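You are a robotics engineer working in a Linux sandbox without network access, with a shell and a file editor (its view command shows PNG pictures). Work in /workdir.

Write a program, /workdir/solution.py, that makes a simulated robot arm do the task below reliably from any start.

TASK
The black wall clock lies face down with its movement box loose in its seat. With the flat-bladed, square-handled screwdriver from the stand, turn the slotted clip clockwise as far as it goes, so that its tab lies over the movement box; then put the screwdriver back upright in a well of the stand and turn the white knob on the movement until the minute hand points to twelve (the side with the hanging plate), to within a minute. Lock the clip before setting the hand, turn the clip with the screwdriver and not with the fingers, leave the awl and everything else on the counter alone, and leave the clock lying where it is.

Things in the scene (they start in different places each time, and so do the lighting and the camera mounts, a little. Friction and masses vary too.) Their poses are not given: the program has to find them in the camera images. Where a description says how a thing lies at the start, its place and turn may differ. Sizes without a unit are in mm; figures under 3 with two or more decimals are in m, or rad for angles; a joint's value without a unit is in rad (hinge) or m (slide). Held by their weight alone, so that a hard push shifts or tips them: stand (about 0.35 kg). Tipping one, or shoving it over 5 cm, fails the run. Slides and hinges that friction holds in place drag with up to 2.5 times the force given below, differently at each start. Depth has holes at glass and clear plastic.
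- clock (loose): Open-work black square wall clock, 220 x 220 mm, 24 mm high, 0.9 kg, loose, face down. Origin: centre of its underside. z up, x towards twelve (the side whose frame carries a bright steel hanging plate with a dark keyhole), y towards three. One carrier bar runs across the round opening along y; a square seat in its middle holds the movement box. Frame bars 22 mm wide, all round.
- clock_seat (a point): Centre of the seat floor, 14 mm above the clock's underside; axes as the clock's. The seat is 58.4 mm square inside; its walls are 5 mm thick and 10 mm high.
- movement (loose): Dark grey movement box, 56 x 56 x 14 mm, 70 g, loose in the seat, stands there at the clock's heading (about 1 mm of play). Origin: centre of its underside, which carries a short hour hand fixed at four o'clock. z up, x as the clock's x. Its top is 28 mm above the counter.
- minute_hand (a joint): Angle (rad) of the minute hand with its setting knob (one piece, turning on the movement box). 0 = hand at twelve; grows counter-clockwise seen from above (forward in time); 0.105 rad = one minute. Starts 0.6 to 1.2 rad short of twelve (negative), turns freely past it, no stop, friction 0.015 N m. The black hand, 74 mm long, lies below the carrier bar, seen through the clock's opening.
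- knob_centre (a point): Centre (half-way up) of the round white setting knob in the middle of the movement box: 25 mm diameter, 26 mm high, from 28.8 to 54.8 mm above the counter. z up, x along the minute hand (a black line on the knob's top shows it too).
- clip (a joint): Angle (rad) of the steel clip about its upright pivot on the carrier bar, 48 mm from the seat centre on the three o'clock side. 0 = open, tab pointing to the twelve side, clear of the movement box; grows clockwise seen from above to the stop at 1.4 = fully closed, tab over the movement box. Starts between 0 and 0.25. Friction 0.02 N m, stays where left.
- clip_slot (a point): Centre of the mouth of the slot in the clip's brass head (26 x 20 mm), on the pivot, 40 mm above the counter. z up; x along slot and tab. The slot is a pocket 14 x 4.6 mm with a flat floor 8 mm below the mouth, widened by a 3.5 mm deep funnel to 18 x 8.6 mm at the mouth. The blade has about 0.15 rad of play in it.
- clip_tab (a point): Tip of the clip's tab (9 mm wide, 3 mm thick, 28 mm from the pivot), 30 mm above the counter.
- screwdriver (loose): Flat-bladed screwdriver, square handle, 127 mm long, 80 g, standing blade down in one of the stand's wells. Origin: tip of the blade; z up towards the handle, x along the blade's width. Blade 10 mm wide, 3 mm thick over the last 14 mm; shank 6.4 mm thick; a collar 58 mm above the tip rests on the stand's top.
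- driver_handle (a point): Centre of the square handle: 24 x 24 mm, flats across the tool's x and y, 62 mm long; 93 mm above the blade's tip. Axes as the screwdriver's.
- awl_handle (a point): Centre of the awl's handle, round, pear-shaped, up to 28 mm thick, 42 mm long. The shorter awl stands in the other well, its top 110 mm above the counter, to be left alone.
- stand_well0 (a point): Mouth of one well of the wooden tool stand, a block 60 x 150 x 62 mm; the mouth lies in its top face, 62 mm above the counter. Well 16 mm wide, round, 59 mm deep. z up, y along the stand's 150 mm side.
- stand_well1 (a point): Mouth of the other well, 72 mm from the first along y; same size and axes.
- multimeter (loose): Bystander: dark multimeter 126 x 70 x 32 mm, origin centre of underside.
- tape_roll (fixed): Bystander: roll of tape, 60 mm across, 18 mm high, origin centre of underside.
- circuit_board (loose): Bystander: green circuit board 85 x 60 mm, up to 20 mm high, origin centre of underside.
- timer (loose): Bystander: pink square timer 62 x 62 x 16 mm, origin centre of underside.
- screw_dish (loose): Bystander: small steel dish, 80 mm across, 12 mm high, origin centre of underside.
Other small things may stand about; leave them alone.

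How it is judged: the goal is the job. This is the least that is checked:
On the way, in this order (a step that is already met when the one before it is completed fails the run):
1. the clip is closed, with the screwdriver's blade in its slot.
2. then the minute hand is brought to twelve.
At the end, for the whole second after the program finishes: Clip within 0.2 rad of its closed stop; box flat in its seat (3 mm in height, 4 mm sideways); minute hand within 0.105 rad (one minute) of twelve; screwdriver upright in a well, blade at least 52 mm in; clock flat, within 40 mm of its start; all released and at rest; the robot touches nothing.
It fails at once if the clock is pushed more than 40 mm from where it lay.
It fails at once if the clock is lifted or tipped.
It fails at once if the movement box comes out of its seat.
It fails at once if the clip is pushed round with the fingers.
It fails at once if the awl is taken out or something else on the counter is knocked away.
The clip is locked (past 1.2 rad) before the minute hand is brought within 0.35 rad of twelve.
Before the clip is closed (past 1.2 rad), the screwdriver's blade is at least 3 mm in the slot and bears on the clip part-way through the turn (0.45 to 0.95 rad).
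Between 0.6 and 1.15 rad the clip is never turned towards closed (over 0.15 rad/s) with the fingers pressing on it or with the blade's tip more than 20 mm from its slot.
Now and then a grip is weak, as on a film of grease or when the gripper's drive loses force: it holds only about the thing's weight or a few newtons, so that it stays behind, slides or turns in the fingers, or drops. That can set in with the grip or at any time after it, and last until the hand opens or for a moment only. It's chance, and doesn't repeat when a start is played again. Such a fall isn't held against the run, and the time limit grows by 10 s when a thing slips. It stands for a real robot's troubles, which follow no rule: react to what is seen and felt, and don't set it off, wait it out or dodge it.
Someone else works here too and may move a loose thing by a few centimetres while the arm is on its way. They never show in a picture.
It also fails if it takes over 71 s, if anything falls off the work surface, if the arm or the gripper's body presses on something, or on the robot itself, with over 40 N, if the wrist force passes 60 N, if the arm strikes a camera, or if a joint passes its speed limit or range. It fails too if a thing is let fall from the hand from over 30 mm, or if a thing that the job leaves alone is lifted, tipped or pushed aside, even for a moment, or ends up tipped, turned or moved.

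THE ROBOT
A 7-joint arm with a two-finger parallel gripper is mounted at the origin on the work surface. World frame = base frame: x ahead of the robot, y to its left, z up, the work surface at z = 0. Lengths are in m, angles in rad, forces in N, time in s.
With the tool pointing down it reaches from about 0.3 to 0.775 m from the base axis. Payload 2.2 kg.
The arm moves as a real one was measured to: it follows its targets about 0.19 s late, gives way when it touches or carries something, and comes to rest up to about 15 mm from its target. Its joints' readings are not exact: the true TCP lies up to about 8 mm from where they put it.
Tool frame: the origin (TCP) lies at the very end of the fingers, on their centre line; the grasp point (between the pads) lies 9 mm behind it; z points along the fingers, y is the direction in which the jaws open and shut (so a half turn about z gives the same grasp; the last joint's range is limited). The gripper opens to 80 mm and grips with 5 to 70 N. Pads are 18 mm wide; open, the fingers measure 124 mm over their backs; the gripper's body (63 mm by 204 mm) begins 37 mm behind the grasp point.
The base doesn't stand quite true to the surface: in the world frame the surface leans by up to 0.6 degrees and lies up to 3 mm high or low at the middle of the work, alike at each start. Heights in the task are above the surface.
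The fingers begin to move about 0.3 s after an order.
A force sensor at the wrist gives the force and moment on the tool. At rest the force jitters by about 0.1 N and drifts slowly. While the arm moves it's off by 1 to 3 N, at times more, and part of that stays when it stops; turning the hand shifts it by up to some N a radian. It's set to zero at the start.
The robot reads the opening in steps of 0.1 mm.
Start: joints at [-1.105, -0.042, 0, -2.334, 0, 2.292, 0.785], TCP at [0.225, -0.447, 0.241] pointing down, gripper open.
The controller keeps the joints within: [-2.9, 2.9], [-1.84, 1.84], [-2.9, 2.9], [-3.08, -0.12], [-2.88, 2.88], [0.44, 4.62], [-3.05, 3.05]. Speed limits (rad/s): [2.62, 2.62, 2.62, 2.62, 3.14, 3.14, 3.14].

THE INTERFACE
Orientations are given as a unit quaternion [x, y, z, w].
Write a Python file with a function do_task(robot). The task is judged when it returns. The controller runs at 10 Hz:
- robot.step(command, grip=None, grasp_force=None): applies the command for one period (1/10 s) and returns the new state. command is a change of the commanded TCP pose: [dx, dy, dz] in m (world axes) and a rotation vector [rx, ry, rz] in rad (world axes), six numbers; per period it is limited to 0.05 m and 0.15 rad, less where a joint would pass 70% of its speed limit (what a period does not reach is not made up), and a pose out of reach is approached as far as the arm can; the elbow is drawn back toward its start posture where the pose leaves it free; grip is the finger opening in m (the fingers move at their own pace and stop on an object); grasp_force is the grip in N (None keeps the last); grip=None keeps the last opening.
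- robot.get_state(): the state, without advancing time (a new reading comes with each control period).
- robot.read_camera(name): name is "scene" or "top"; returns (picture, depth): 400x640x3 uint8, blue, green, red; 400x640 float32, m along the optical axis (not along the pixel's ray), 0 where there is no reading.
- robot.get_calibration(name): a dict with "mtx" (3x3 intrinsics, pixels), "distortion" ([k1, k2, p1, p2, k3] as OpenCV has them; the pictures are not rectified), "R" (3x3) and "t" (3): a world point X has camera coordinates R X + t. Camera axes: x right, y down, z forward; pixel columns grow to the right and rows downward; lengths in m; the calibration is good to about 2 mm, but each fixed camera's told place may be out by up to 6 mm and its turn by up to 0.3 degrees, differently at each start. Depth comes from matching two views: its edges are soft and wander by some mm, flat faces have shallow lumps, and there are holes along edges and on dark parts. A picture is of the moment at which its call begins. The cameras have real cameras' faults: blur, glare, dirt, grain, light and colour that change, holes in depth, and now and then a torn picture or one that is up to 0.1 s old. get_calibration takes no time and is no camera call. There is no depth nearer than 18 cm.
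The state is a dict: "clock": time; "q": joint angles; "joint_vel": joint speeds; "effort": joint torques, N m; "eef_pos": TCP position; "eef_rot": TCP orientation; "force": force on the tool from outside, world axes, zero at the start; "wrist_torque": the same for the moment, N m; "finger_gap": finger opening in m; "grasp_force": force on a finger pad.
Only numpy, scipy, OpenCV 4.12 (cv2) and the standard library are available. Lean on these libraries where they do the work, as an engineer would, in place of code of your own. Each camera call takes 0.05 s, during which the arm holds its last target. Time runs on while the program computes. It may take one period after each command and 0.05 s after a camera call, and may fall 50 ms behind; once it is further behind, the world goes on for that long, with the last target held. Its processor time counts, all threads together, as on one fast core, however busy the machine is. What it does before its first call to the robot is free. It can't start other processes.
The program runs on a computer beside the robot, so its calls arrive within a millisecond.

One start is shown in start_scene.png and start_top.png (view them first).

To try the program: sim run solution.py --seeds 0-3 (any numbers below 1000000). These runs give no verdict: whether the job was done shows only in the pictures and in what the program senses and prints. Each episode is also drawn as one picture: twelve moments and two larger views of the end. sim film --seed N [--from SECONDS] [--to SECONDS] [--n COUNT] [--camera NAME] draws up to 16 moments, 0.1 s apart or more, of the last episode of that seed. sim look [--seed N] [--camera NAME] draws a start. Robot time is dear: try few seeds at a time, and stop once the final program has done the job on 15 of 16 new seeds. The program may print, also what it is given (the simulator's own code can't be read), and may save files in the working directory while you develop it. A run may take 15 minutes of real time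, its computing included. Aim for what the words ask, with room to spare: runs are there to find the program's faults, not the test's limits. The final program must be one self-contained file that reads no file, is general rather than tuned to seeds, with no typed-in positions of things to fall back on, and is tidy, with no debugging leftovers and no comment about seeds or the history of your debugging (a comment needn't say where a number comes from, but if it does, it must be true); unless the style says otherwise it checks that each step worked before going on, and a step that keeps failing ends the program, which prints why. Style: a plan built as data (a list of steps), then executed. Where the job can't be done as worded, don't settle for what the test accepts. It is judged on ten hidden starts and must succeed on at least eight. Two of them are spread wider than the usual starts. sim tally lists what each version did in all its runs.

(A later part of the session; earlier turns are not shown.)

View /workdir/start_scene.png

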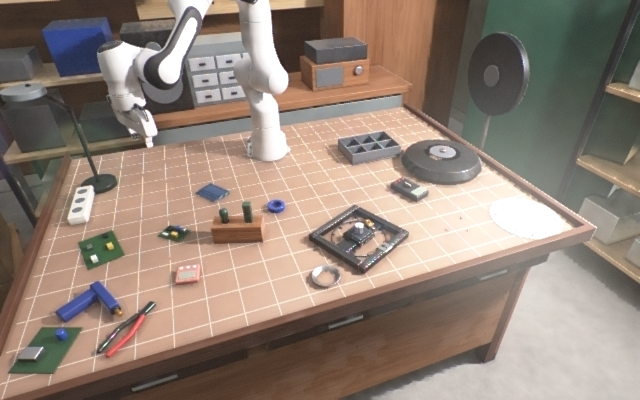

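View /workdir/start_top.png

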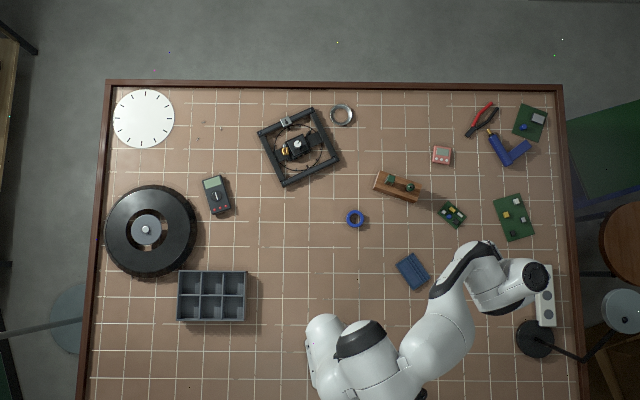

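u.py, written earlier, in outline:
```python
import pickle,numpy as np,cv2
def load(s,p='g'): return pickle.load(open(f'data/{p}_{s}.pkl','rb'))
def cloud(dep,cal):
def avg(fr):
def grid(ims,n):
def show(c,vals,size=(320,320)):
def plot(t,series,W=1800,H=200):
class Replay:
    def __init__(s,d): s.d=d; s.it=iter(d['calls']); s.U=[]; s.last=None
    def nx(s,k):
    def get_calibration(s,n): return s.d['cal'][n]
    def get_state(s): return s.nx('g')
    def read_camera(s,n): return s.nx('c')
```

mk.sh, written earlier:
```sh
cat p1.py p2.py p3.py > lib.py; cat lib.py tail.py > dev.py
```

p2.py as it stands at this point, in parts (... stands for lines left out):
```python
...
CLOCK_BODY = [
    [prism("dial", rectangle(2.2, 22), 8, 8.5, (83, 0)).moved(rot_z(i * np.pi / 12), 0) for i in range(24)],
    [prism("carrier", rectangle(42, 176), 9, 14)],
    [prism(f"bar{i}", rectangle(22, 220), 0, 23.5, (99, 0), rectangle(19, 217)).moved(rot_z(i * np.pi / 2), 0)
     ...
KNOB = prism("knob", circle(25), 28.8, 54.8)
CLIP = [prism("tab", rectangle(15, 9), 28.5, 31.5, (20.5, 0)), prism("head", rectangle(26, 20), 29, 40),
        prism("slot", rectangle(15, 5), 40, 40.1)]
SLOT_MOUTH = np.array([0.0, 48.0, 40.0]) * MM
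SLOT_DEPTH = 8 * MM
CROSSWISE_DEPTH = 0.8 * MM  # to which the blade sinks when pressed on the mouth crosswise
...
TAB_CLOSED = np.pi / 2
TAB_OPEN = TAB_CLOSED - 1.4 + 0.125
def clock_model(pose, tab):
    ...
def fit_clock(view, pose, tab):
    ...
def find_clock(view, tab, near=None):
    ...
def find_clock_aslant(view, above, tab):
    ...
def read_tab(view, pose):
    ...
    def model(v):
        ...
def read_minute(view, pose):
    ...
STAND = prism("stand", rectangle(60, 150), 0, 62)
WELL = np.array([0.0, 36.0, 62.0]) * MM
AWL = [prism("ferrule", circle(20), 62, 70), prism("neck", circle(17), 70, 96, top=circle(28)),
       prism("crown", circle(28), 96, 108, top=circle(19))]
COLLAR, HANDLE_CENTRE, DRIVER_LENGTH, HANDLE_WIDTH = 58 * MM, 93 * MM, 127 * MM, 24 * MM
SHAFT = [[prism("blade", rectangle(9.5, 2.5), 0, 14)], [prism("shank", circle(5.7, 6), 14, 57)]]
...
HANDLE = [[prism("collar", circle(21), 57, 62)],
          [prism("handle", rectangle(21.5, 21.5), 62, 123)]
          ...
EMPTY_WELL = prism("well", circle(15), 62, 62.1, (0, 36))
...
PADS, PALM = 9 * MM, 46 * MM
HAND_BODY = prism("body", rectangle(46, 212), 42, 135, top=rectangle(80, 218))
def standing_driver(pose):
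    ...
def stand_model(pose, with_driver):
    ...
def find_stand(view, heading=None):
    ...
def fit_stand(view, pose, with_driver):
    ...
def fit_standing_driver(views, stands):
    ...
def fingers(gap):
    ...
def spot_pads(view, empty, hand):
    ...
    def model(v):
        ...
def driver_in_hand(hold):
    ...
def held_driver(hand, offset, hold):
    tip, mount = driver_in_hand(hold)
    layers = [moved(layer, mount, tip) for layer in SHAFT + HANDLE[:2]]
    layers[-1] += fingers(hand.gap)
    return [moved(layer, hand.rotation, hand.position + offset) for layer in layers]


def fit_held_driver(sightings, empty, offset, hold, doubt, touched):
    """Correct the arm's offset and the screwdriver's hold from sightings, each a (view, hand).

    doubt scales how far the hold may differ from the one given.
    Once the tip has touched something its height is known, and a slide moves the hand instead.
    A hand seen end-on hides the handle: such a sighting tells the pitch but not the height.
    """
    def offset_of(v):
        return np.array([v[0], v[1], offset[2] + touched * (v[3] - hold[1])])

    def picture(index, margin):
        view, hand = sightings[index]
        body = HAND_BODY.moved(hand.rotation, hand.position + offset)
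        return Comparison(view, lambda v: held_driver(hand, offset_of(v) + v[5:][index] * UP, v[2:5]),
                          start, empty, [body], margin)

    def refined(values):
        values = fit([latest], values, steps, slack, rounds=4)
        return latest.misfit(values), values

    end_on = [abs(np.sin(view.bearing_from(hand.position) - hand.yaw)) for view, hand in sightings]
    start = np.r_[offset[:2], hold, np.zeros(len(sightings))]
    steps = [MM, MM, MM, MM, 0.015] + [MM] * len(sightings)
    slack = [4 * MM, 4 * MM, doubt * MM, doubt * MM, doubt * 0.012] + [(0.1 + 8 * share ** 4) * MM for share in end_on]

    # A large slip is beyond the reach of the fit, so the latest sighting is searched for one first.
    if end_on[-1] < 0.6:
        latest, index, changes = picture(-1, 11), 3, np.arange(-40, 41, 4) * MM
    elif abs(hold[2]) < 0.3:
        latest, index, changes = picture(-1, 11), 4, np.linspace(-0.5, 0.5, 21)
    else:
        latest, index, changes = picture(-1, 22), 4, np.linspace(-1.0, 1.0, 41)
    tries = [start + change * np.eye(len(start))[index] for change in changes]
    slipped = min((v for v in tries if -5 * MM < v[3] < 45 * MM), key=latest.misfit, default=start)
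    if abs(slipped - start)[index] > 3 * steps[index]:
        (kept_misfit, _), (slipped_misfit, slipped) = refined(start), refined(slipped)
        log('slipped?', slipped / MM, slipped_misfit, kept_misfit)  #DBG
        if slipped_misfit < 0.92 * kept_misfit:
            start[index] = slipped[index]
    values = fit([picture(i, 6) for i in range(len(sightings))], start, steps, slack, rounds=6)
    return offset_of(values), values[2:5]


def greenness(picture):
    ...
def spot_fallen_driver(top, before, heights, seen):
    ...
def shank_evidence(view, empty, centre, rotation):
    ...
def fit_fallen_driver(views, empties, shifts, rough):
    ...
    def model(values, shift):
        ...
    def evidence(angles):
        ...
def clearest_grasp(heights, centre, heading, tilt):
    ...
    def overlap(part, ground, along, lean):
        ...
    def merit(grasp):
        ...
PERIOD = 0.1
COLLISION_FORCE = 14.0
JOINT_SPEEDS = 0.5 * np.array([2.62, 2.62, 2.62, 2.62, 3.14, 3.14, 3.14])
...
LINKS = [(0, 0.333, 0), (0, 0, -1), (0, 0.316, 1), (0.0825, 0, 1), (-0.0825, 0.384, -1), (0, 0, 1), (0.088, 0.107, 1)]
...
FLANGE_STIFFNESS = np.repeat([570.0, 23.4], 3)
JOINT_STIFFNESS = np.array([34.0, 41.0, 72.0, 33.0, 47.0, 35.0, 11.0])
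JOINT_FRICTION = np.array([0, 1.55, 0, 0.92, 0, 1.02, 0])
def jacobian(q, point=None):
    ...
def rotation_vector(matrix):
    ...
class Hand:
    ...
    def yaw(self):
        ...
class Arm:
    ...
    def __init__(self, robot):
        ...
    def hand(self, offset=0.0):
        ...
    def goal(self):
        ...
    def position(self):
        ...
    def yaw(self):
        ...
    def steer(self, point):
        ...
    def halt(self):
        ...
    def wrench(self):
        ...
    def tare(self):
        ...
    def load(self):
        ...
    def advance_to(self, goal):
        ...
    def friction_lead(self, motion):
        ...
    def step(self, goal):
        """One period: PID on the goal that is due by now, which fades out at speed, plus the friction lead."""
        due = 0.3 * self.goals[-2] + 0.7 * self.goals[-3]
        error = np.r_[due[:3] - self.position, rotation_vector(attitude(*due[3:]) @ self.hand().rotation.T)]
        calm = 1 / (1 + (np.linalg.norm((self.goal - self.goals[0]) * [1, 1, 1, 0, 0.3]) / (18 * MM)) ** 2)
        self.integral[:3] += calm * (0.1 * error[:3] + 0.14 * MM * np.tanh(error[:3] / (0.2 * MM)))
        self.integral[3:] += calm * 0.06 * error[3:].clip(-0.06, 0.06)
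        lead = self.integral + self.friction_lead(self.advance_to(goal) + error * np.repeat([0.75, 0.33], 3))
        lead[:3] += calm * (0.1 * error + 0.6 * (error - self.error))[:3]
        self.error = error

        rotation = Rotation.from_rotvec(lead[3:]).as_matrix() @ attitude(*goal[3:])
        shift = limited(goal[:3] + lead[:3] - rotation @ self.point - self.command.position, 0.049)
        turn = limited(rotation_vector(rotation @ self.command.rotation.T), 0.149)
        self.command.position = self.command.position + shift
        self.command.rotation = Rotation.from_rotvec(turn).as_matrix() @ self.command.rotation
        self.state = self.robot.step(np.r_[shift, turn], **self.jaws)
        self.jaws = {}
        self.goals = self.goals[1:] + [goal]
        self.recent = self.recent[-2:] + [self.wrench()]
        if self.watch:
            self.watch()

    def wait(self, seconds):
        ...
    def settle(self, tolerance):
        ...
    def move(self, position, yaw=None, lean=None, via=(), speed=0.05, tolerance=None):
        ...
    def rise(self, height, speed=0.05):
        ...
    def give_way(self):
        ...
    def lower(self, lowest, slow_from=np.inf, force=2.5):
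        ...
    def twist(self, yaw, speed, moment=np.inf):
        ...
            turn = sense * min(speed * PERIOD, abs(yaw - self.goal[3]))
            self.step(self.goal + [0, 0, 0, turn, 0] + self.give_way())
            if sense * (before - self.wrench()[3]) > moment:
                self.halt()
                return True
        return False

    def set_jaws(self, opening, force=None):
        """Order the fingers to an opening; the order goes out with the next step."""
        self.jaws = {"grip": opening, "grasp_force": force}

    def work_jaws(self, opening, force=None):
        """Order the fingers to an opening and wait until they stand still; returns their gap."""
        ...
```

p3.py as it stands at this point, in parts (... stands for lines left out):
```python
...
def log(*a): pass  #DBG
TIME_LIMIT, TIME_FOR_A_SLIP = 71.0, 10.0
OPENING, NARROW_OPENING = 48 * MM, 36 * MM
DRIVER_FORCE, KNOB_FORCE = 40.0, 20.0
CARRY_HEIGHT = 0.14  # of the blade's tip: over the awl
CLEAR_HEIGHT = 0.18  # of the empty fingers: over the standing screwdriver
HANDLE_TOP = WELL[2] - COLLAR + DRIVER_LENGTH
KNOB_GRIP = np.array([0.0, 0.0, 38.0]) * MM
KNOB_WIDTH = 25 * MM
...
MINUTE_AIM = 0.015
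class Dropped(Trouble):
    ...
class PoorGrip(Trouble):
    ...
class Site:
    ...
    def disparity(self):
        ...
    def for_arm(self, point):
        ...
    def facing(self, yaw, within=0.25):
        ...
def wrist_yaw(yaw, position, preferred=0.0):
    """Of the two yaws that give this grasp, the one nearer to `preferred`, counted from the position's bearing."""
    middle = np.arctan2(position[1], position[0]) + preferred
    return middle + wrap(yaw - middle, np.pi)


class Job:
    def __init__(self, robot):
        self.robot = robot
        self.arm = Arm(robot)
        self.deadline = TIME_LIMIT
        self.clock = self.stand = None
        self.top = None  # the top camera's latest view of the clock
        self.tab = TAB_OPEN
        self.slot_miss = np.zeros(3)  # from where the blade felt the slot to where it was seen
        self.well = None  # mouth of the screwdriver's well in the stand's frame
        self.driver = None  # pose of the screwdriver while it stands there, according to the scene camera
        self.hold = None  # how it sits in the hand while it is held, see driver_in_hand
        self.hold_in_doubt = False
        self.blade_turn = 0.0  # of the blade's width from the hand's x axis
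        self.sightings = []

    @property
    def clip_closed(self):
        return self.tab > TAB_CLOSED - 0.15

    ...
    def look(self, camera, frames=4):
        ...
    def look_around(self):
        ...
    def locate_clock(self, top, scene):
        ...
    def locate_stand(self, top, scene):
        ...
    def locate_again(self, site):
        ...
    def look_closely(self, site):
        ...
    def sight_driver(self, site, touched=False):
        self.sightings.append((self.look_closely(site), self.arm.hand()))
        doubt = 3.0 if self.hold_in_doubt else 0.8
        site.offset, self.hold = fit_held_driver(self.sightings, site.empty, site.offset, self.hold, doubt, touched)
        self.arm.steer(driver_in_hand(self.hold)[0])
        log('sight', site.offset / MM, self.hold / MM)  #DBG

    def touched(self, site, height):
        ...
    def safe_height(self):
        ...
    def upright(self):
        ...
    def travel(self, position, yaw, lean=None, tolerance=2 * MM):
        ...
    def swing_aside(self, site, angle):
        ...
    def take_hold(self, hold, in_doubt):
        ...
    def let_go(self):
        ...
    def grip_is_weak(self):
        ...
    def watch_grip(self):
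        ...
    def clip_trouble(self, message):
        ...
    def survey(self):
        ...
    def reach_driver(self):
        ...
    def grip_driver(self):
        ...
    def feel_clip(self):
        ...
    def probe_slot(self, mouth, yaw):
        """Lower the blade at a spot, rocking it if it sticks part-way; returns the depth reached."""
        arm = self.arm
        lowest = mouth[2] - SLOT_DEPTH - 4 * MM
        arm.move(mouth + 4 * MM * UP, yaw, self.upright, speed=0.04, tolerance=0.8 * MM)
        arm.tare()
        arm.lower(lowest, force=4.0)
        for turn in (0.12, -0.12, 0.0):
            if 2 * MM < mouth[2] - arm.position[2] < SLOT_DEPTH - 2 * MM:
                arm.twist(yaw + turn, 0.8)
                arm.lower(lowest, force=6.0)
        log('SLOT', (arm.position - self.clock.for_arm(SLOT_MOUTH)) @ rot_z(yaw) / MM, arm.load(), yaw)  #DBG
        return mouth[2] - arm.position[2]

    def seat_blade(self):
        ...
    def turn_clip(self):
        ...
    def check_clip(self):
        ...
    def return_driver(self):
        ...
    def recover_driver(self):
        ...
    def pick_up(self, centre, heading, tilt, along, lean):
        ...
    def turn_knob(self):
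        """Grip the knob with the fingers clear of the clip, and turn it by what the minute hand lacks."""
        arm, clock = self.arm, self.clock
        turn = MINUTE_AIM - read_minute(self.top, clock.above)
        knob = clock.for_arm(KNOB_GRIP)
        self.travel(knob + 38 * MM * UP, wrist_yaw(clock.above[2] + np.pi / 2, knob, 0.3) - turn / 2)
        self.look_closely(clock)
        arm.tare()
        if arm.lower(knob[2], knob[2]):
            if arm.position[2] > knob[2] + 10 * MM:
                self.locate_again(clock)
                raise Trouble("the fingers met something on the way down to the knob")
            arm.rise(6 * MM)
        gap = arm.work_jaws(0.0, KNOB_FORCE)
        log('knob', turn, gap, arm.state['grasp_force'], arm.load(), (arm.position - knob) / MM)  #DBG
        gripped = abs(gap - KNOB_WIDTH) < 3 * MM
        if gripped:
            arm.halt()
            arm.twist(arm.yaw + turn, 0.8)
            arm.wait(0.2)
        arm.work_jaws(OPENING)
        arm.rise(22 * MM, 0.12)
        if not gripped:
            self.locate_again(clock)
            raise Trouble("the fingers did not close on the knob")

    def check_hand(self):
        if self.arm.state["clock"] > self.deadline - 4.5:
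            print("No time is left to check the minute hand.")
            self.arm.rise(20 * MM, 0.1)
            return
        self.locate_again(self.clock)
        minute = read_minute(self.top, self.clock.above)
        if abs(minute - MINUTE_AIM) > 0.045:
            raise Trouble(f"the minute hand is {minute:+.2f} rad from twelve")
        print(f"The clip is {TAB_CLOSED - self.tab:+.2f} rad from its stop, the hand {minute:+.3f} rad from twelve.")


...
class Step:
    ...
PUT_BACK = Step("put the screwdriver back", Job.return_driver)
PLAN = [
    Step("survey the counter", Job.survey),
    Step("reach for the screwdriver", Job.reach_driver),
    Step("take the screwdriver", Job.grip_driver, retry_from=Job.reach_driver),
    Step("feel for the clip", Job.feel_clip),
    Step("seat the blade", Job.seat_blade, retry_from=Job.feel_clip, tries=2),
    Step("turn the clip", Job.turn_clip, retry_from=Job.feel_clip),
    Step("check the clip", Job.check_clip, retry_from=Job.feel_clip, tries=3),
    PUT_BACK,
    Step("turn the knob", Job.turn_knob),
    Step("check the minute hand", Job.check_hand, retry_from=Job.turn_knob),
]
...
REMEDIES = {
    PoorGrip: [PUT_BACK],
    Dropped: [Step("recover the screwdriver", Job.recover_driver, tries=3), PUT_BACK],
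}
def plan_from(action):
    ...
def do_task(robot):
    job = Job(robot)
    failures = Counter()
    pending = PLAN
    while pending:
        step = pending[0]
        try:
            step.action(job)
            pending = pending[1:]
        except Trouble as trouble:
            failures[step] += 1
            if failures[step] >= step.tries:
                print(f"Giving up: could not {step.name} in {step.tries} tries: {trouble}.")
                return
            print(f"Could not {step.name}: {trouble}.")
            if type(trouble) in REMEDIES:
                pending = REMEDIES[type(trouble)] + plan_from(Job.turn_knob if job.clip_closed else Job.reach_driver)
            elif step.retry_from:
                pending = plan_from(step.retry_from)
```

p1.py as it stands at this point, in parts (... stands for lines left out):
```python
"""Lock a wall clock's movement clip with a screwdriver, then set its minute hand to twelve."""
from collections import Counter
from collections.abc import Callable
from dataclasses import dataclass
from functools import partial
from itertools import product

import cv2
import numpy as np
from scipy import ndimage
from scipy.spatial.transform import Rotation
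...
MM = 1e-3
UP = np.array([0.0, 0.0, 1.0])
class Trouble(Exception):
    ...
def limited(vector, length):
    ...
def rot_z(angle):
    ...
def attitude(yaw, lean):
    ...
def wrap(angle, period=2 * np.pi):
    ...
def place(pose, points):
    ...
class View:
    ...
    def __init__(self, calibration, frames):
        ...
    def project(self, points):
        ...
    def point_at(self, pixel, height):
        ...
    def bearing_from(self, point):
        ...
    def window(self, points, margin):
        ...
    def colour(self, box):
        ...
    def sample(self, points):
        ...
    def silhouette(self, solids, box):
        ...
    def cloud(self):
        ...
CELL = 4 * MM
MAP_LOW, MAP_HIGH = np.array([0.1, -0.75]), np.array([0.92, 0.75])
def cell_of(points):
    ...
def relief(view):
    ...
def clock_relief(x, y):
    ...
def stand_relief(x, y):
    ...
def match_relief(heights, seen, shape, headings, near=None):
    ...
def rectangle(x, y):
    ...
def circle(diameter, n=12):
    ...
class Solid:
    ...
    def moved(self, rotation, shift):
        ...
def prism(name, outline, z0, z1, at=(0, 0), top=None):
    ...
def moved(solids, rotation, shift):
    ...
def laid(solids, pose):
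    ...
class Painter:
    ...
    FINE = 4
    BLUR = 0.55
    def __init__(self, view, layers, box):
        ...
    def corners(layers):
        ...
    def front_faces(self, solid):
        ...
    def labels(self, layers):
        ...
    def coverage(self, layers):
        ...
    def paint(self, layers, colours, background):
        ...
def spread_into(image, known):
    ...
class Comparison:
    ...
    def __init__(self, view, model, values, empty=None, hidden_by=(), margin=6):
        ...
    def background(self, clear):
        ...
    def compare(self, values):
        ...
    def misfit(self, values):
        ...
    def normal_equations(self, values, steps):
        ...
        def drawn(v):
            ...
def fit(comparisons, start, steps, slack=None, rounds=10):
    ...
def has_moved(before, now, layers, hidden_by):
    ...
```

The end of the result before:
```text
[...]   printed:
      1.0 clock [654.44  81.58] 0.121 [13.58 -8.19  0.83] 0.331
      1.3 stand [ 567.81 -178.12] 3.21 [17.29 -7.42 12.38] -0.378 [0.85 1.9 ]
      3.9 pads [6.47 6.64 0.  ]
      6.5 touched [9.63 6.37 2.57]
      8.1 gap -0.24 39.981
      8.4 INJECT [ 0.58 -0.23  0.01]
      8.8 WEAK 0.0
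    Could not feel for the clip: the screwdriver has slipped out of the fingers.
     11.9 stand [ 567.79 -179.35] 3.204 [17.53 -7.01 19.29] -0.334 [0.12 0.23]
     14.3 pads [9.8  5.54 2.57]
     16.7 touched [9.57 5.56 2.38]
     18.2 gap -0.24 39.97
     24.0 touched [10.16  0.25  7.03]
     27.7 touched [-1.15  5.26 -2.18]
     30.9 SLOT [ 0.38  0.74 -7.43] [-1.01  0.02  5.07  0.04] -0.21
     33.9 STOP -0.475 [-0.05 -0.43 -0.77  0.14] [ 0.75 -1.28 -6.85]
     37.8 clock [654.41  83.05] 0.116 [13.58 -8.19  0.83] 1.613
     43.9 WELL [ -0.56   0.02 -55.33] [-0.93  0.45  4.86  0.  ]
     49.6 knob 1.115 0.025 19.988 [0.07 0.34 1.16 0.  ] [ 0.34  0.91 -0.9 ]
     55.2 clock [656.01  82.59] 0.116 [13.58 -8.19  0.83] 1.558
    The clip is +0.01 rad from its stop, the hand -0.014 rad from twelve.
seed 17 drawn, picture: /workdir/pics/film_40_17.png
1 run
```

```bash
cd /workdir; python3 - <<'E'
s=open('p2.py').read()
s=s.replace("offset, hold, doubt, touched):","offset, hold, slack, touched):").replace("    doubt scales how far the hold may differ from the one given.\n","    slack: how far the offset's x and y and the hold's three values may be out.\n").replace("[4 * MM, 4 * MM, doubt * MM, doubt * MM, doubt * 0.012] + [(0.1","slack + [(0.1")
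open('p2.py','w').write(s)
s=open('p3.py').read()
s=s.replace('''        site.offset, self.hold = fit_held_driver(self.sightings, site.empty, site.offset, self.hold, doubt, touched)
''','''        # The stand's offset was measured when the tool was taken; the clock's starts as a guess.
        shift, slide = (4.0, doubt) if site is self.clock else (0.8, 3.0)
        slack = [shift * MM, shift * MM, doubt * MM, slide * MM, doubt * 0.012]
        site.offset, self.hold = fit_held_driver(self.sightings, site.empty, site.offset, self.hold, slack, touched)
''')
s=s.replace('''print(f"The clip is {TAB_CLOSED - self.tab:+.2f} rad from its stop, the hand {minute:+.3f} rad from twelve.")''','''print(f"As seen: clip {TAB_CLOSED - self.tab:+.2f} rad from its stop, hand {minute:+.3f} rad from twelve.")''')
open('p3.py','w').write(s)
s=open('p1.py').read()
s=s.replace('''to twelve."""''','''to twelve.

Things are found roughly by their relief in the depth pictures, then exactly by fitting drawn models to the
colour pictures. Neither the cameras nor the arm are true to better than a centimetre, so before each fine move
the hand or the tool is sighted in the same picture as its target, and its height is found by touch.
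The job itself is the list PLAN at the end of the file.
"""''',1)
open('p1.py','w').write(s)
E
echo "grep -v '#DBG' lib.py > solution.py" >> mk.sh; sh mk.sh; python3 -c "import solution"; awk 'length>120{print FILENAME": "FNR}' solution.py; grep -n 'log(' solution.py | grep -v np.log; wc -l solution.py; sed -n '/^# -* the clock/,/^# -* the arm/p' solution.py | head -150; sim run solution.py --seeds 100-103
```

```text
solution.py: 435
solution.py: 462
1358 solution.py
# ---------------------------------------------------------------- the clock

CLOCK_BODY = [
    [prism("dial", rectangle(2.2, 22), 8, 8.5, (83, 0)).moved(rot_z(i * np.pi / 12), 0) for i in range(24)],
    [prism("carrier", rectangle(42, 176), 9, 14)],
    [prism(f"bar{i}", rectangle(22, 220), 0, 23.5, (99, 0), rectangle(19, 217)).moved(rot_z(i * np.pi / 2), 0)
     for i in range(4)] + [prism("seat", rectangle(68, 68), 10, 24)],
    [prism("plate", rectangle(30, 35), 24, 25.5, (98, 0)), prism("box", rectangle(56, 56), 24, 28)],
    [prism("keyhole", rectangle(18, 7), 25.5, 25.6, (96, 0))]]
KNOB = prism("knob", circle(25), 28.8, 54.8)
CLIP = [prism("tab", rectangle(15, 9), 28.5, 31.5, (20.5, 0)), prism("head", rectangle(26, 20), 29, 40),
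        prism("slot", rectangle(15, 5), 40, 40.1)]
SLOT_MOUTH = np.array([0.0, 48.0, 40.0]) * MM
SLOT_DEPTH = 8 * MM
CROSSWISE_DEPTH = 0.8 * MM  # to which the blade sinks when pressed on the mouth crosswise
# Angles of the clip's tab, clockwise from twelve: at the stop it points at the knob.
TAB_CLOSED = np.pi / 2
TAB_OPEN = TAB_CLOSED - 1.4 + 0.125


def clock_model(pose, tab):
    clip = moved(CLIP, rot_z(-tab), [0, SLOT_MOUTH[1], 0])
    layers = CLOCK_BODY + [[solid] for solid in clip] + [[KNOB]]
    return [laid(layer, pose) for layer in layers]


def fit_clock(view, pose, tab):
    return fit([Comparison(view, lambda v: clock_model(v, tab), pose)], pose, [MM, MM, 0.01])


def find_clock(view, tab, near=None):
    """The clock's pose in a view from above."""
    pose, unexplained = match_relief(*relief(view), clock_relief, np.radians(np.arange(0, 90, 6)), near)
    if unexplained > 0.95:
        raise Trouble("the clock is not to be seen")
    if near is not None:
        return fit_clock(view, np.r_[pose[:2], near[2] + wrap(pose[2] - near[2], np.pi / 2)], tab)
    pose = fit_clock(view, pose, tab)
    turns = [pose + [0, 0, k * np.pi / 2] for k in range(4)]
    return fit_clock(view, min(turns, key=lambda p: Comparison(view, lambda v: clock_model(v, tab), p).misfit(p)), tab)


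def find_clock_aslant(view, above, tab):
    """The clock's pose in a slanting view, given its pose as seen from above."""
    rough, _ = match_relief(*relief(view), clock_relief, [above[2]], above)
    picture = Comparison(view, lambda v: clock_model(v, tab), rough)
    nearer = rot_z(view.bearing_from(rough))[:, 0] * MM
    fits = [fit([picture], rough + d * nearer, [MM, MM, 0.01], [0.03, 0.03, 0.003], rounds=14) for d in (-2, 7)]
    return np.mean(fits, axis=0) if np.linalg.norm((fits[0] - fits[1])[:2]) < 3 * MM else min(fits, key=picture.misfit)


def read_tab(view, pose):
    """Angle of the clip's tab, from the brightness of its head and tab against the dark clock."""
    def model(v):
        return clock_model(pose, v[0])

    angles = np.arange(TAB_CLOSED - 1.4, TAB_CLOSED + 0.01, 0.2)
    start = min(angles[:, None], key=Comparison(view, model, [TAB_OPEN], margin=1).misfit)
    return fit([Comparison(view, model, start, margin=1)], start, [0.06])[0]


def read_minute(view, pose):
    """Angle of the minute hand: the ray through the opening whose colour is most like the carrier bar's."""
    angles = np.arange(-1.35, 0.7, 0.01)
    radius, angle = np.meshgrid(np.arange(53, 70) * MM, angles)
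    rays = place(pose, np.dstack([radius * np.cos(angle), radius * np.sin(angle), np.full(angle.shape, 6 * MM)]))
    at_carrier = rays + (view.eye - rays) * 8 * MM / view.eye[2]
    open_to_view = np.minimum(*[(p[..., :2] - pose[:2]) @ rot_z(pose[2])[:2, 0] for p in (rays, at_carrier)]) > 22.5 * MM
    carrier = np.dstack([*np.mgrid[6:17, -72:-50], np.full((11, 22), 14)]) * MM
    ratio = np.log(view.sample(rays) + 10) - np.log(np.median(view.sample(place(pose, carrier)), axis=(0, 1)) + 10)
    brighter = ratio.mean(2)
    unlike = 0.5 * np.maximum(brighter, 0) + np.linalg.norm(ratio - brighter[..., None], axis=2)
    usual = np.median(unlike[open_to_view])
    unlike = np.where(open_to_view, np.minimum(unlike, usual), 0.7 * usual)
    profile = ndimage.gaussian_filter1d(unlike.mean(1), 2)
    best = profile.argmin()
    near = slice(max(best - 12, 0), best + 13)
    rim = min(profile[near.start:best + 1].max(), profile[best:near.stop].max())
    if profile[best] > 0.68 * usual:
        raise Trouble("the minute hand is not to be seen")
    return np.average(angles[near], weights=np.maximum(rim - profile[near], 1e-6) ** 2)


# ---------------------------------------------------------------- the stand, the screwdriver and the hand

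STAND = prism("stand", rectangle(60, 150), 0, 62)
WELL = np.array([0.0, 36.0, 62.0]) * MM
AWL = [prism("ferrule", circle(20), 62, 70), prism("neck", circle(17), 70, 96, top=circle(28)),
       prism("crown", circle(28), 96, 108, top=circle(19))]
COLLAR, HANDLE_CENTRE, DRIVER_LENGTH, HANDLE_WIDTH = 58 * MM, 93 * MM, 127 * MM, 24 * MM
SHAFT = [[prism("blade", rectangle(9.5, 2.5), 0, 14)], [prism("shank", circle(5.7, 6), 14, 57)]]
# As the handle looks in the pictures, where its rounded edges make it slimmer than it is.
HANDLE = [[prism("collar", circle(21), 57, 62)],
          [prism("handle", rectangle(21.5, 21.5), 62, 123)]
          + [prism(f"inlay{i}", rectangle(0.1, 10), 67, 116, (10.8, 0)).moved(rot_z(i * np.pi / 2), 0) for i in range(4)],
          [prism("cap", rectangle(21.5, 21.5), 123, 124.5, top=rectangle(18, 18))]]
EMPTY_WELL = prism("well", circle(15), 62, 62.1, (0, 36))

# The hand's frame: origin at the TCP, z up the fingers, y along the jaws' travel.
PADS, PALM = 9 * MM, 46 * MM
HAND_BODY = prism("body", rectangle(46, 212), 42, 135, top=rectangle(80, 218))


def standing_driver(pose):
    return [moved(layer, rot_z(pose[2]), [pose[0], pose[1], WELL[2] - COLLAR]) for layer in HANDLE]


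def stand_model(pose, with_driver):
    """The stand, turned so that the screwdriver's well is on its +y side."""
    layers = [laid([solid], pose) for solid in [STAND, EMPTY_WELL] + moved(AWL, np.eye(3), [0, -WELL[1], 0])]
    return layers + (standing_driver([*place(pose, WELL)[:2], pose[2]]) if with_driver else [])


def find_stand(view, heading=None):
    """The stand's rough pose in a view from above; its ends are told by an earlier heading or the taller handle."""
    heights, seen = relief(view)
    pose, unexplained = match_relief(heights, seen, stand_relief, np.radians(np.arange(-90, 90, 10)))
    if unexplained > 0.9:
        raise Trouble("the tool stand is not to be seen")
    if heading is not None:
        return np.array([*pose[:2], heading + wrap(pose[2] - heading, np.pi)])
    peaks = ndimage.maximum_filter(cv2.blur(heights, (3, 3)), 7)
    return max((pose, pose + [0, 0, np.pi]),
               key=lambda p: peaks[tuple(np.rint((place(p, WELL)[:2] - MAP_LOW) / CELL).astype(int))])


def fit_stand(view, pose, with_driver):
    picture = Comparison(view, lambda v: stand_model(v, with_driver), pose)
    for axis in (1, 0):
        pose = min((pose + d * MM * np.eye(3)[axis] for d in range(-12, 13, 4)), key=picture.misfit)
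    return fit([picture], pose, [MM, MM, 0.02])


def fit_standing_driver(views, stands):
    """The screwdriver's pose in the last of two views, given the stand's pose in each; both tell its turn."""
    values = np.r_[place(stands[0], WELL)[:2], place(stands[1], WELL)[:2], stands[0][2]]
    pictures = [Comparison(views[0], lambda v: standing_driver(v[[0, 1, 4]]), values, margin=5),
                Comparison(views[1], lambda v: standing_driver(v[2:]), values, margin=5)]
    steps = [MM] * 4 + [0.08]
    places = fit(pictures, values, steps, rounds=4)[:4]
    turns = (np.r_[places, values[4] + turn] for turn in np.linspace(-0.7, 0.7, 11))
    return fit(pictures, min(turns, key=lambda v: np.prod([p.misfit(v) for p in pictures])), steps)[2:]


def fingers(gap):
    inner = gap / MM / 2
    finger = [prism("pad", rectangle(15.5, 7.5), 0.5, 17, (0, inner + 3.75)),
              prism("finger", rectangle(15, 5), 0, 46, (0, inner + 10), rectangle(21, 10) + [0, 10])]
    return finger + [Solid(s.name + "2", s.rings * [-1, -1, 1]) for s in finger]

seed 100: ran (44.82 s, 1.62 s of it while the program computed)
  peaks (forces smoothed over 0.04 s; joint_speed as a share of its limit): {'wrist_N': 4.54, 'joint_speed': 0.43}
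  printed:
    As seen: clip -0.02 rad from its stop, hand +0.043 rad from twelve.
seed 101: ran (46.99 s, 2.09 s of it while the program computed)
  peaks (forces smoothed over 0.04 s; joint_speed as a share of its limit): {'wrist_N': 3.61, 'joint_speed': 0.37}
  printed:
    As seen: clip +0.00 rad from its stop, hand +0.057 rad from twelve.
seed 102: ran (44.83 s, 1.43 s of it while the program computed)
  peaks (forces smoothed over 0.04 s; joint_speed as a share of its limit): {'wrist_N': 5.37, 'joint_speed': 0.47}
  printed:
    As seen: clip +0.01 rad from its stop, hand +0.014 rad from twelve.
seed 103: ran (46.9 s, 2.0 s of it while the program computed)
  peaks (forces smoothed over 0.04 s; joint_speed as a share of its limit): {'wrist_N': 4.32, 'joint_speed': 0.42}
  printed:
    As seen: clip -0.01 rad from its stop, hand +0.052 rad from twelve.
seed 100 drawn, picture: /workdir/pics/film_44_100.png
seed 101 drawn, picture: /workdir/pics/film_44_101.png
seed 102 drawn, picture: /workdir/pics/film_44_102.png
seed 103 drawn, picture: /workdir/pics/film_44_103.png
4 run
```

```bash
cd /workdir; python3 - <<'E'
s=open('p2.py').read()
s=s.replace("        self.integral[3:] += calm * 0.06 * error[3:].clip(-0.06, 0.06)\n","""        most = 0.02 if abs(self.goal[3] - self.goals[0][3]) > 0.01 else 0.06  # lag in a turn must not wind it up
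        self.integral[3:] += calm * 0.06 * error[3:].clip(-most, most)
""")
s=s.replace("""    open_to_view = np.minimum(*[(p[..., :2] - pose[:2]) @ rot_z(pose[2])[:2, 0] for p in (rays, at_carrier)]) > 22.5 * MM
""","""    twelve = rot_z(pose[2])[:2, 0]
    open_to_view = np.minimum(*[(p[..., :2] - pose[:2]) @ twelve for p in (rays, at_carrier)]) > 22.5 * MM
""").replace("(10.8, 0)).moved(rot_z(i * np.pi / 2), 0) for i","(10.8, 0)).moved(rot_z(i * np.pi / 2), 0)\n             for i")
s=s.replace("""pose + [0, 0, np.pi]),
               key=lambda p: peaks[tuple(np.rint((place(p, WELL)[:2] - MAP_LOW) / CELL).astype(int))])""","pose + [0, 0, np.pi]), key=lambda p: peaks[cell_of(place(p, WELL))])")
open('p2.py','w').write(s)
s=open('p3.py').read()
s=s.replace("turn, 0.8)\n            arm.wait(0.2)","turn, 0.8)\n            arm.wait(0.3)")
open('p3.py','w').write(s)
E
sh mk.sh; grep -o '^ *\(def\|class\) [A-Za-z_]*' solution.py | sort | uniq -d; grep -n '^# ---' solution.py; sim run solution.py --seeds 200-203
```

```text
    def __init__
    def model
    def yaw
53:# ---------------------------------------------------------------- pictures
111:# ---------------------------------------------------------------- finding things by their relief
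181:# ---------------------------------------------------------------- fitting solid models to a picture
368:# ---------------------------------------------------------------- the clock
452:# ---------------------------------------------------------------- the stand, the screwdriver and the hand
664:# ---------------------------------------------------------------- the arm
875:# ---------------------------------------------------------------- the job
1308:# ---------------------------------------------------------------- the plan
seed 200: ran (50.09 s, 1.89 s of it while the program computed)
  peaks (forces smoothed over 0.04 s; joint_speed as a share of its limit): {'wrist_N': 5.61, 'joint_speed': 0.46}
  printed:
    As seen: clip -0.00 rad from its stop, hand +0.011 rad from twelve.
seed 201: ran (58.33 s, 1.82 s of it while the program computed)
  peaks (forces smoothed over 0.04 s; joint_speed as a share of its limit): {'wrist_N': 6.63, 'joint_speed': 0.39}
  printed:
    Could not take the screwdriver: the screwdriver has slipped out of the fingers.
    As seen: clip -0.02 rad from its stop, hand +0.003 rad from twelve.
seed 202: ran (62.66 s, 2.16 s of it while the program computed)
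  peaks (forces smoothed over 0.04 s; joint_speed as a share of its limit): {'wrist_N': 5.6, 'joint_speed': 0.45}
  printed:
    Could not check the minute hand: the minute hand is -0.03 rad from twelve.
    Could not check the minute hand: the minute hand is -0.04 rad from twelve.
    As seen: clip +0.01 rad from its stop, hand -0.017 rad from twelve.
seed 203: ran (44.07 s, 1.77 s of it while the program computed)
  peaks (forces smoothed over 0.04 s; joint_speed as a share of its limit): {'wrist_N': 4.45, 'joint_speed': 0.37}
  printed:
    As seen: clip -0.01 rad from its stop, hand +0.017 rad from twelve.
seed 200 drawn, picture: /workdir/pics/film_48_200.png
seed 201 drawn, picture: /workdir/pics/film_48_201.png
seed 202 drawn, picture: /workdir/pics/film_48_202.png
seed 203 drawn, picture: /workdir/pics/film_48_203.png
4 run
```

View /workdir/pics/film_48_201.png

```bash
cd /workdir; cat > v16.py <<'E'
from u import *
o=[]
for s,p,t in((8,'k',42.2),(9,'k',42.8),(17,'r',49.6),(7,'k',37.1)):
    S=[x for x in load(s,p)['steps'] if t-1<x[0]['clock']<t+3.2];y=np.array([x[5] for x in S]);g=np.array([x[1][3] for x in S])
    i=[k for k,x in enumerate(S) if x[0]['finger_gap']<.026];print(s,y[i[-1]]-y[i[0]],g[-1]-y[i[0]],(g-y)[i[-1]-4:i[-1]+3].round(3))
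E
python3 v16.py; sim tally | tail -4
```

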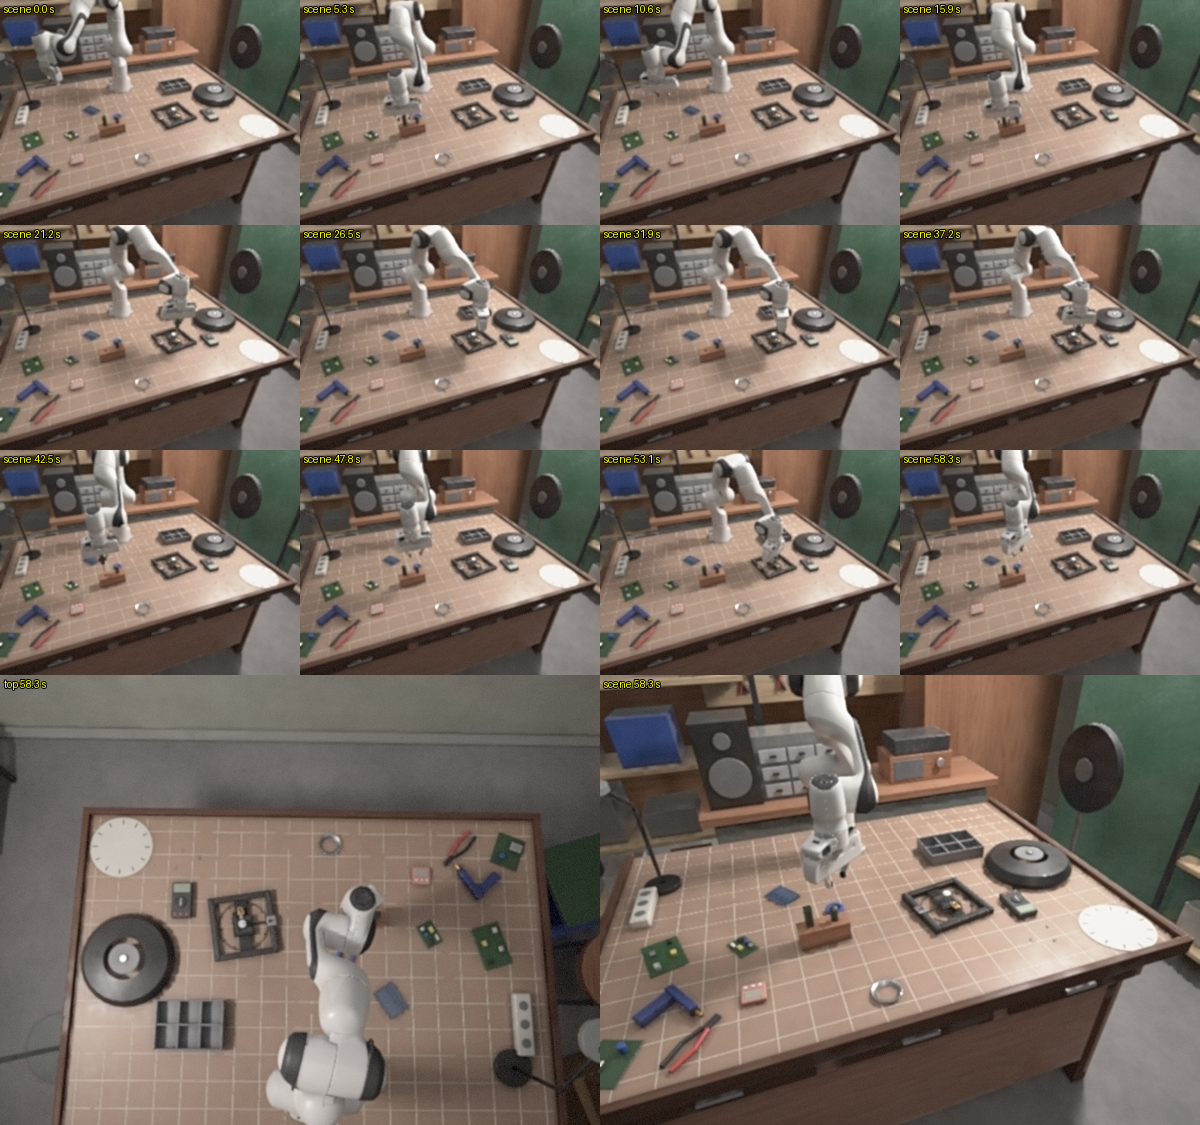

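```text
8 0.6150236153214514 0.6364188262238382 [0.174 0.096 0.052 0.031 0.021 0.016 0.011]
9 0.708008150970112 0.7212462487554099 [0.17  0.09  0.045 0.024 0.013 0.007 0.003]
17 1.1200685947355922 1.1144588847383794 [ 0.147  0.07   0.025  0.005 -0.006 -0.011 -0.015]
7 0.8961586154412841 0.9032305868943663 [0.06  0.032 0.019 0.012 0.007 0.004 0.001]
version 11, dev2.py: 1 runs, on seeds 16; peak wrist force 5 N, highest fall 0 mm, largest shift of a thing to be left alone 0 mm
version 12, dev2.py: 1 runs, on seeds 17; peak wrist force 5 N, highest fall 18 mm, largest shift of a thing to be left alone 2 mm
version 13, solution.py: 4 runs, on seeds 100-103; peak wrist force 5 N, highest fall 0 mm, largest shift of a thing to be left alone 2 mm
version 14, solution.py as it stands: 4 runs, on seeds 200-203; peak wrist force 7 N, highest fall 0 mm, largest shift of a thing to be left alone 2 mm
```

```bash
cd /workdir; python3 - <<'E'
s=open('p2.py').read()
s=s.replace('''    def set_jaws(''','''    def finish_twist(self):
        """Friction leaves the wrist a little short of its goal: nudge it the rest of the way."""
        yaw = self.goal[3]
        self.wait(0.4)
        for _ in range(6):
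            if abs(yaw - self.yaw) < 0.01:
                return
            self.step(self.goal + [0, 0, 0, 0.2 * (yaw - self.yaw), 0])

    def set_jaws(''')
open('p2.py','w').write(s)
s=open('p3.py').read()
s=s.replace("turn, 0.8)\n            arm.wait(0.3)","turn, 0.8)\n            arm.finish_twist()")
s=s.replace('''        if self.arm.state["clock"] > self.deadline - 4.5:''','''        if self.time_left < 4.0:''').replace("> 0.045:\n","> 0.045 and self.time_left > 7.5:\n")
s=s.replace('''    @property
    def clip_closed''','''    @property
    def time_left(self):
        return self.deadline - self.robot.get_state()["clock"]

    @property
    def clip_closed''')
s=s.replace('''f"Giving up: could not {step.name} in {step.tries} tries: {trouble}."''','''f"Giving up: '{step.name}' failed {step.tries} times, at last because {trouble}."''').replace('''f"Could not {step.name}: {trouble}."''','''f"'{step.name}' failed: {trouble}."''')
open('p3.py','w').write(s)
E
sh mk.sh; sim tally | head -8; sim run solution.py --seeds 300-303 | grep -v drawn; sim run solution.py --seeds 304-307 | grep -v drawn; sim tally | tail -1
```

```text
versions 1-2: 14 runs
version 3, e1.py: 2 runs, on seeds 3-4; peak wrist force 1 N, highest fall 0 mm, largest shift of a thing to be left alone 0 mm
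version 4, dev.py: 1 runs, on seeds 3; peak wrist force 6 N, highest fall 0 mm, largest shift of a thing to be left alone 0 mm
version 5, dev.py: 4 runs, on seeds 0-3; peak wrist force 7 N, highest fall 0 mm, largest shift of a thing to be left alone 1 mm
version 6, dev.py: 6 runs, on seeds 0-1,4-7; peak wrist force 7 N, highest fall 0 mm, largest shift of a thing to be left alone 2 mm
version 7, dev.py: 5 runs, on seeds 6,8-11; peak wrist force 5 N, highest fall 0 mm, largest shift of a thing to be left alone 1 mm
version 8, dev2.py: 2 runs, on seeds 12-13; peak wrist force 13 N, highest fall 192 mm, largest shift of a thing to be left alone 3 mm
version 9, dev2.py: 2 runs, on seeds 12-13; peak wrist force 11 N, highest fall 159 mm, largest shift of a thing to be left alone 4 mm
seed 300: ran (52.96 s, 1.86 s of it while the program computed)
  peaks (forces smoothed over 0.04 s; joint_speed as a share of its limit): {'wrist_N': 5.52, 'joint_speed': 0.39}
  printed:
    'check the minute hand' failed: the minute hand is -0.04 rad from twelve.
    As seen: clip -0.04 rad from its stop, hand -0.009 rad from twelve.
seed 301: ran (55.01 s, 1.91 s of it while the program computed)
  peaks (forces smoothed over 0.04 s; joint_speed as a share of its limit): {'wrist_N': 5.01, 'joint_speed': 0.39}
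  printed:
    'take the screwdriver' failed: the screwdriver has slipped out of the fingers.
    As seen: clip -0.03 rad from its stop, hand +0.027 rad from twelve.
seed 302: ran (44.75 s, 1.75 s of it while the program computed)
  peaks (forces smoothed over 0.04 s; joint_speed as a share of its limit): {'wrist_N': 6.02, 'joint_speed': 0.39}
  printed:
    As seen: clip +0.06 rad from its stop, hand +0.023 rad from twelve.
seed 303: ran (43.64 s, 1.84 s of it while the program computed)
  peaks (forces smoothed over 0.04 s; joint_speed as a share of its limit): {'wrist_N': 5.48, 'joint_speed': 0.38}
  printed:
    As seen: clip -0.01 rad from its stop, hand +0.006 rad from twelve.
4 run
seed 304: ran (46.3 s, 1.6 s of it while the program computed)
  peaks (forces smoothed over 0.04 s; joint_speed as a share of its limit): {'wrist_N': 6.21, 'joint_speed': 0.4}
  printed:
    As seen: clip -0.00 rad from its stop, hand +0.022 rad from twelve.
seed 305: ran (47.08 s, 1.68 s of it while the program computed)
  peaks (forces smoothed over 0.04 s; joint_speed as a share of its limit): {'wrist_N': 3.77, 'joint_speed': 0.37}
  printed:
    As seen: clip +0.00 rad from its stop, hand +0.031 rad from twelve.
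seed 306: ran (45.88 s, 1.78 s of it while the program computed)
  peaks (forces smoothed over 0.04 s; joint_speed as a share of its limit): {'wrist_N': 4.98, 'joint_speed': 0.39}
  printed:
    As seen: clip +0.03 rad from its stop, hand +0.034 rad from twelve.
seed 307: ran (49.14 s, 1.74 s of it while the program computed)
  peaks (forces smoothed over 0.04 s; joint_speed as a share of its limit): {'wrist_N': 4.65, 'joint_speed': 0.5}
  printed:
    As seen: clip -0.00 rad from its stop, hand +0.043 rad from twelve.
4 run
version 15, solution.py as it stands: 8 runs, on seeds 300-307; peak wrist force 6 N, highest fall 0 mm, largest shift of a thing to be left alone 5 mm
```

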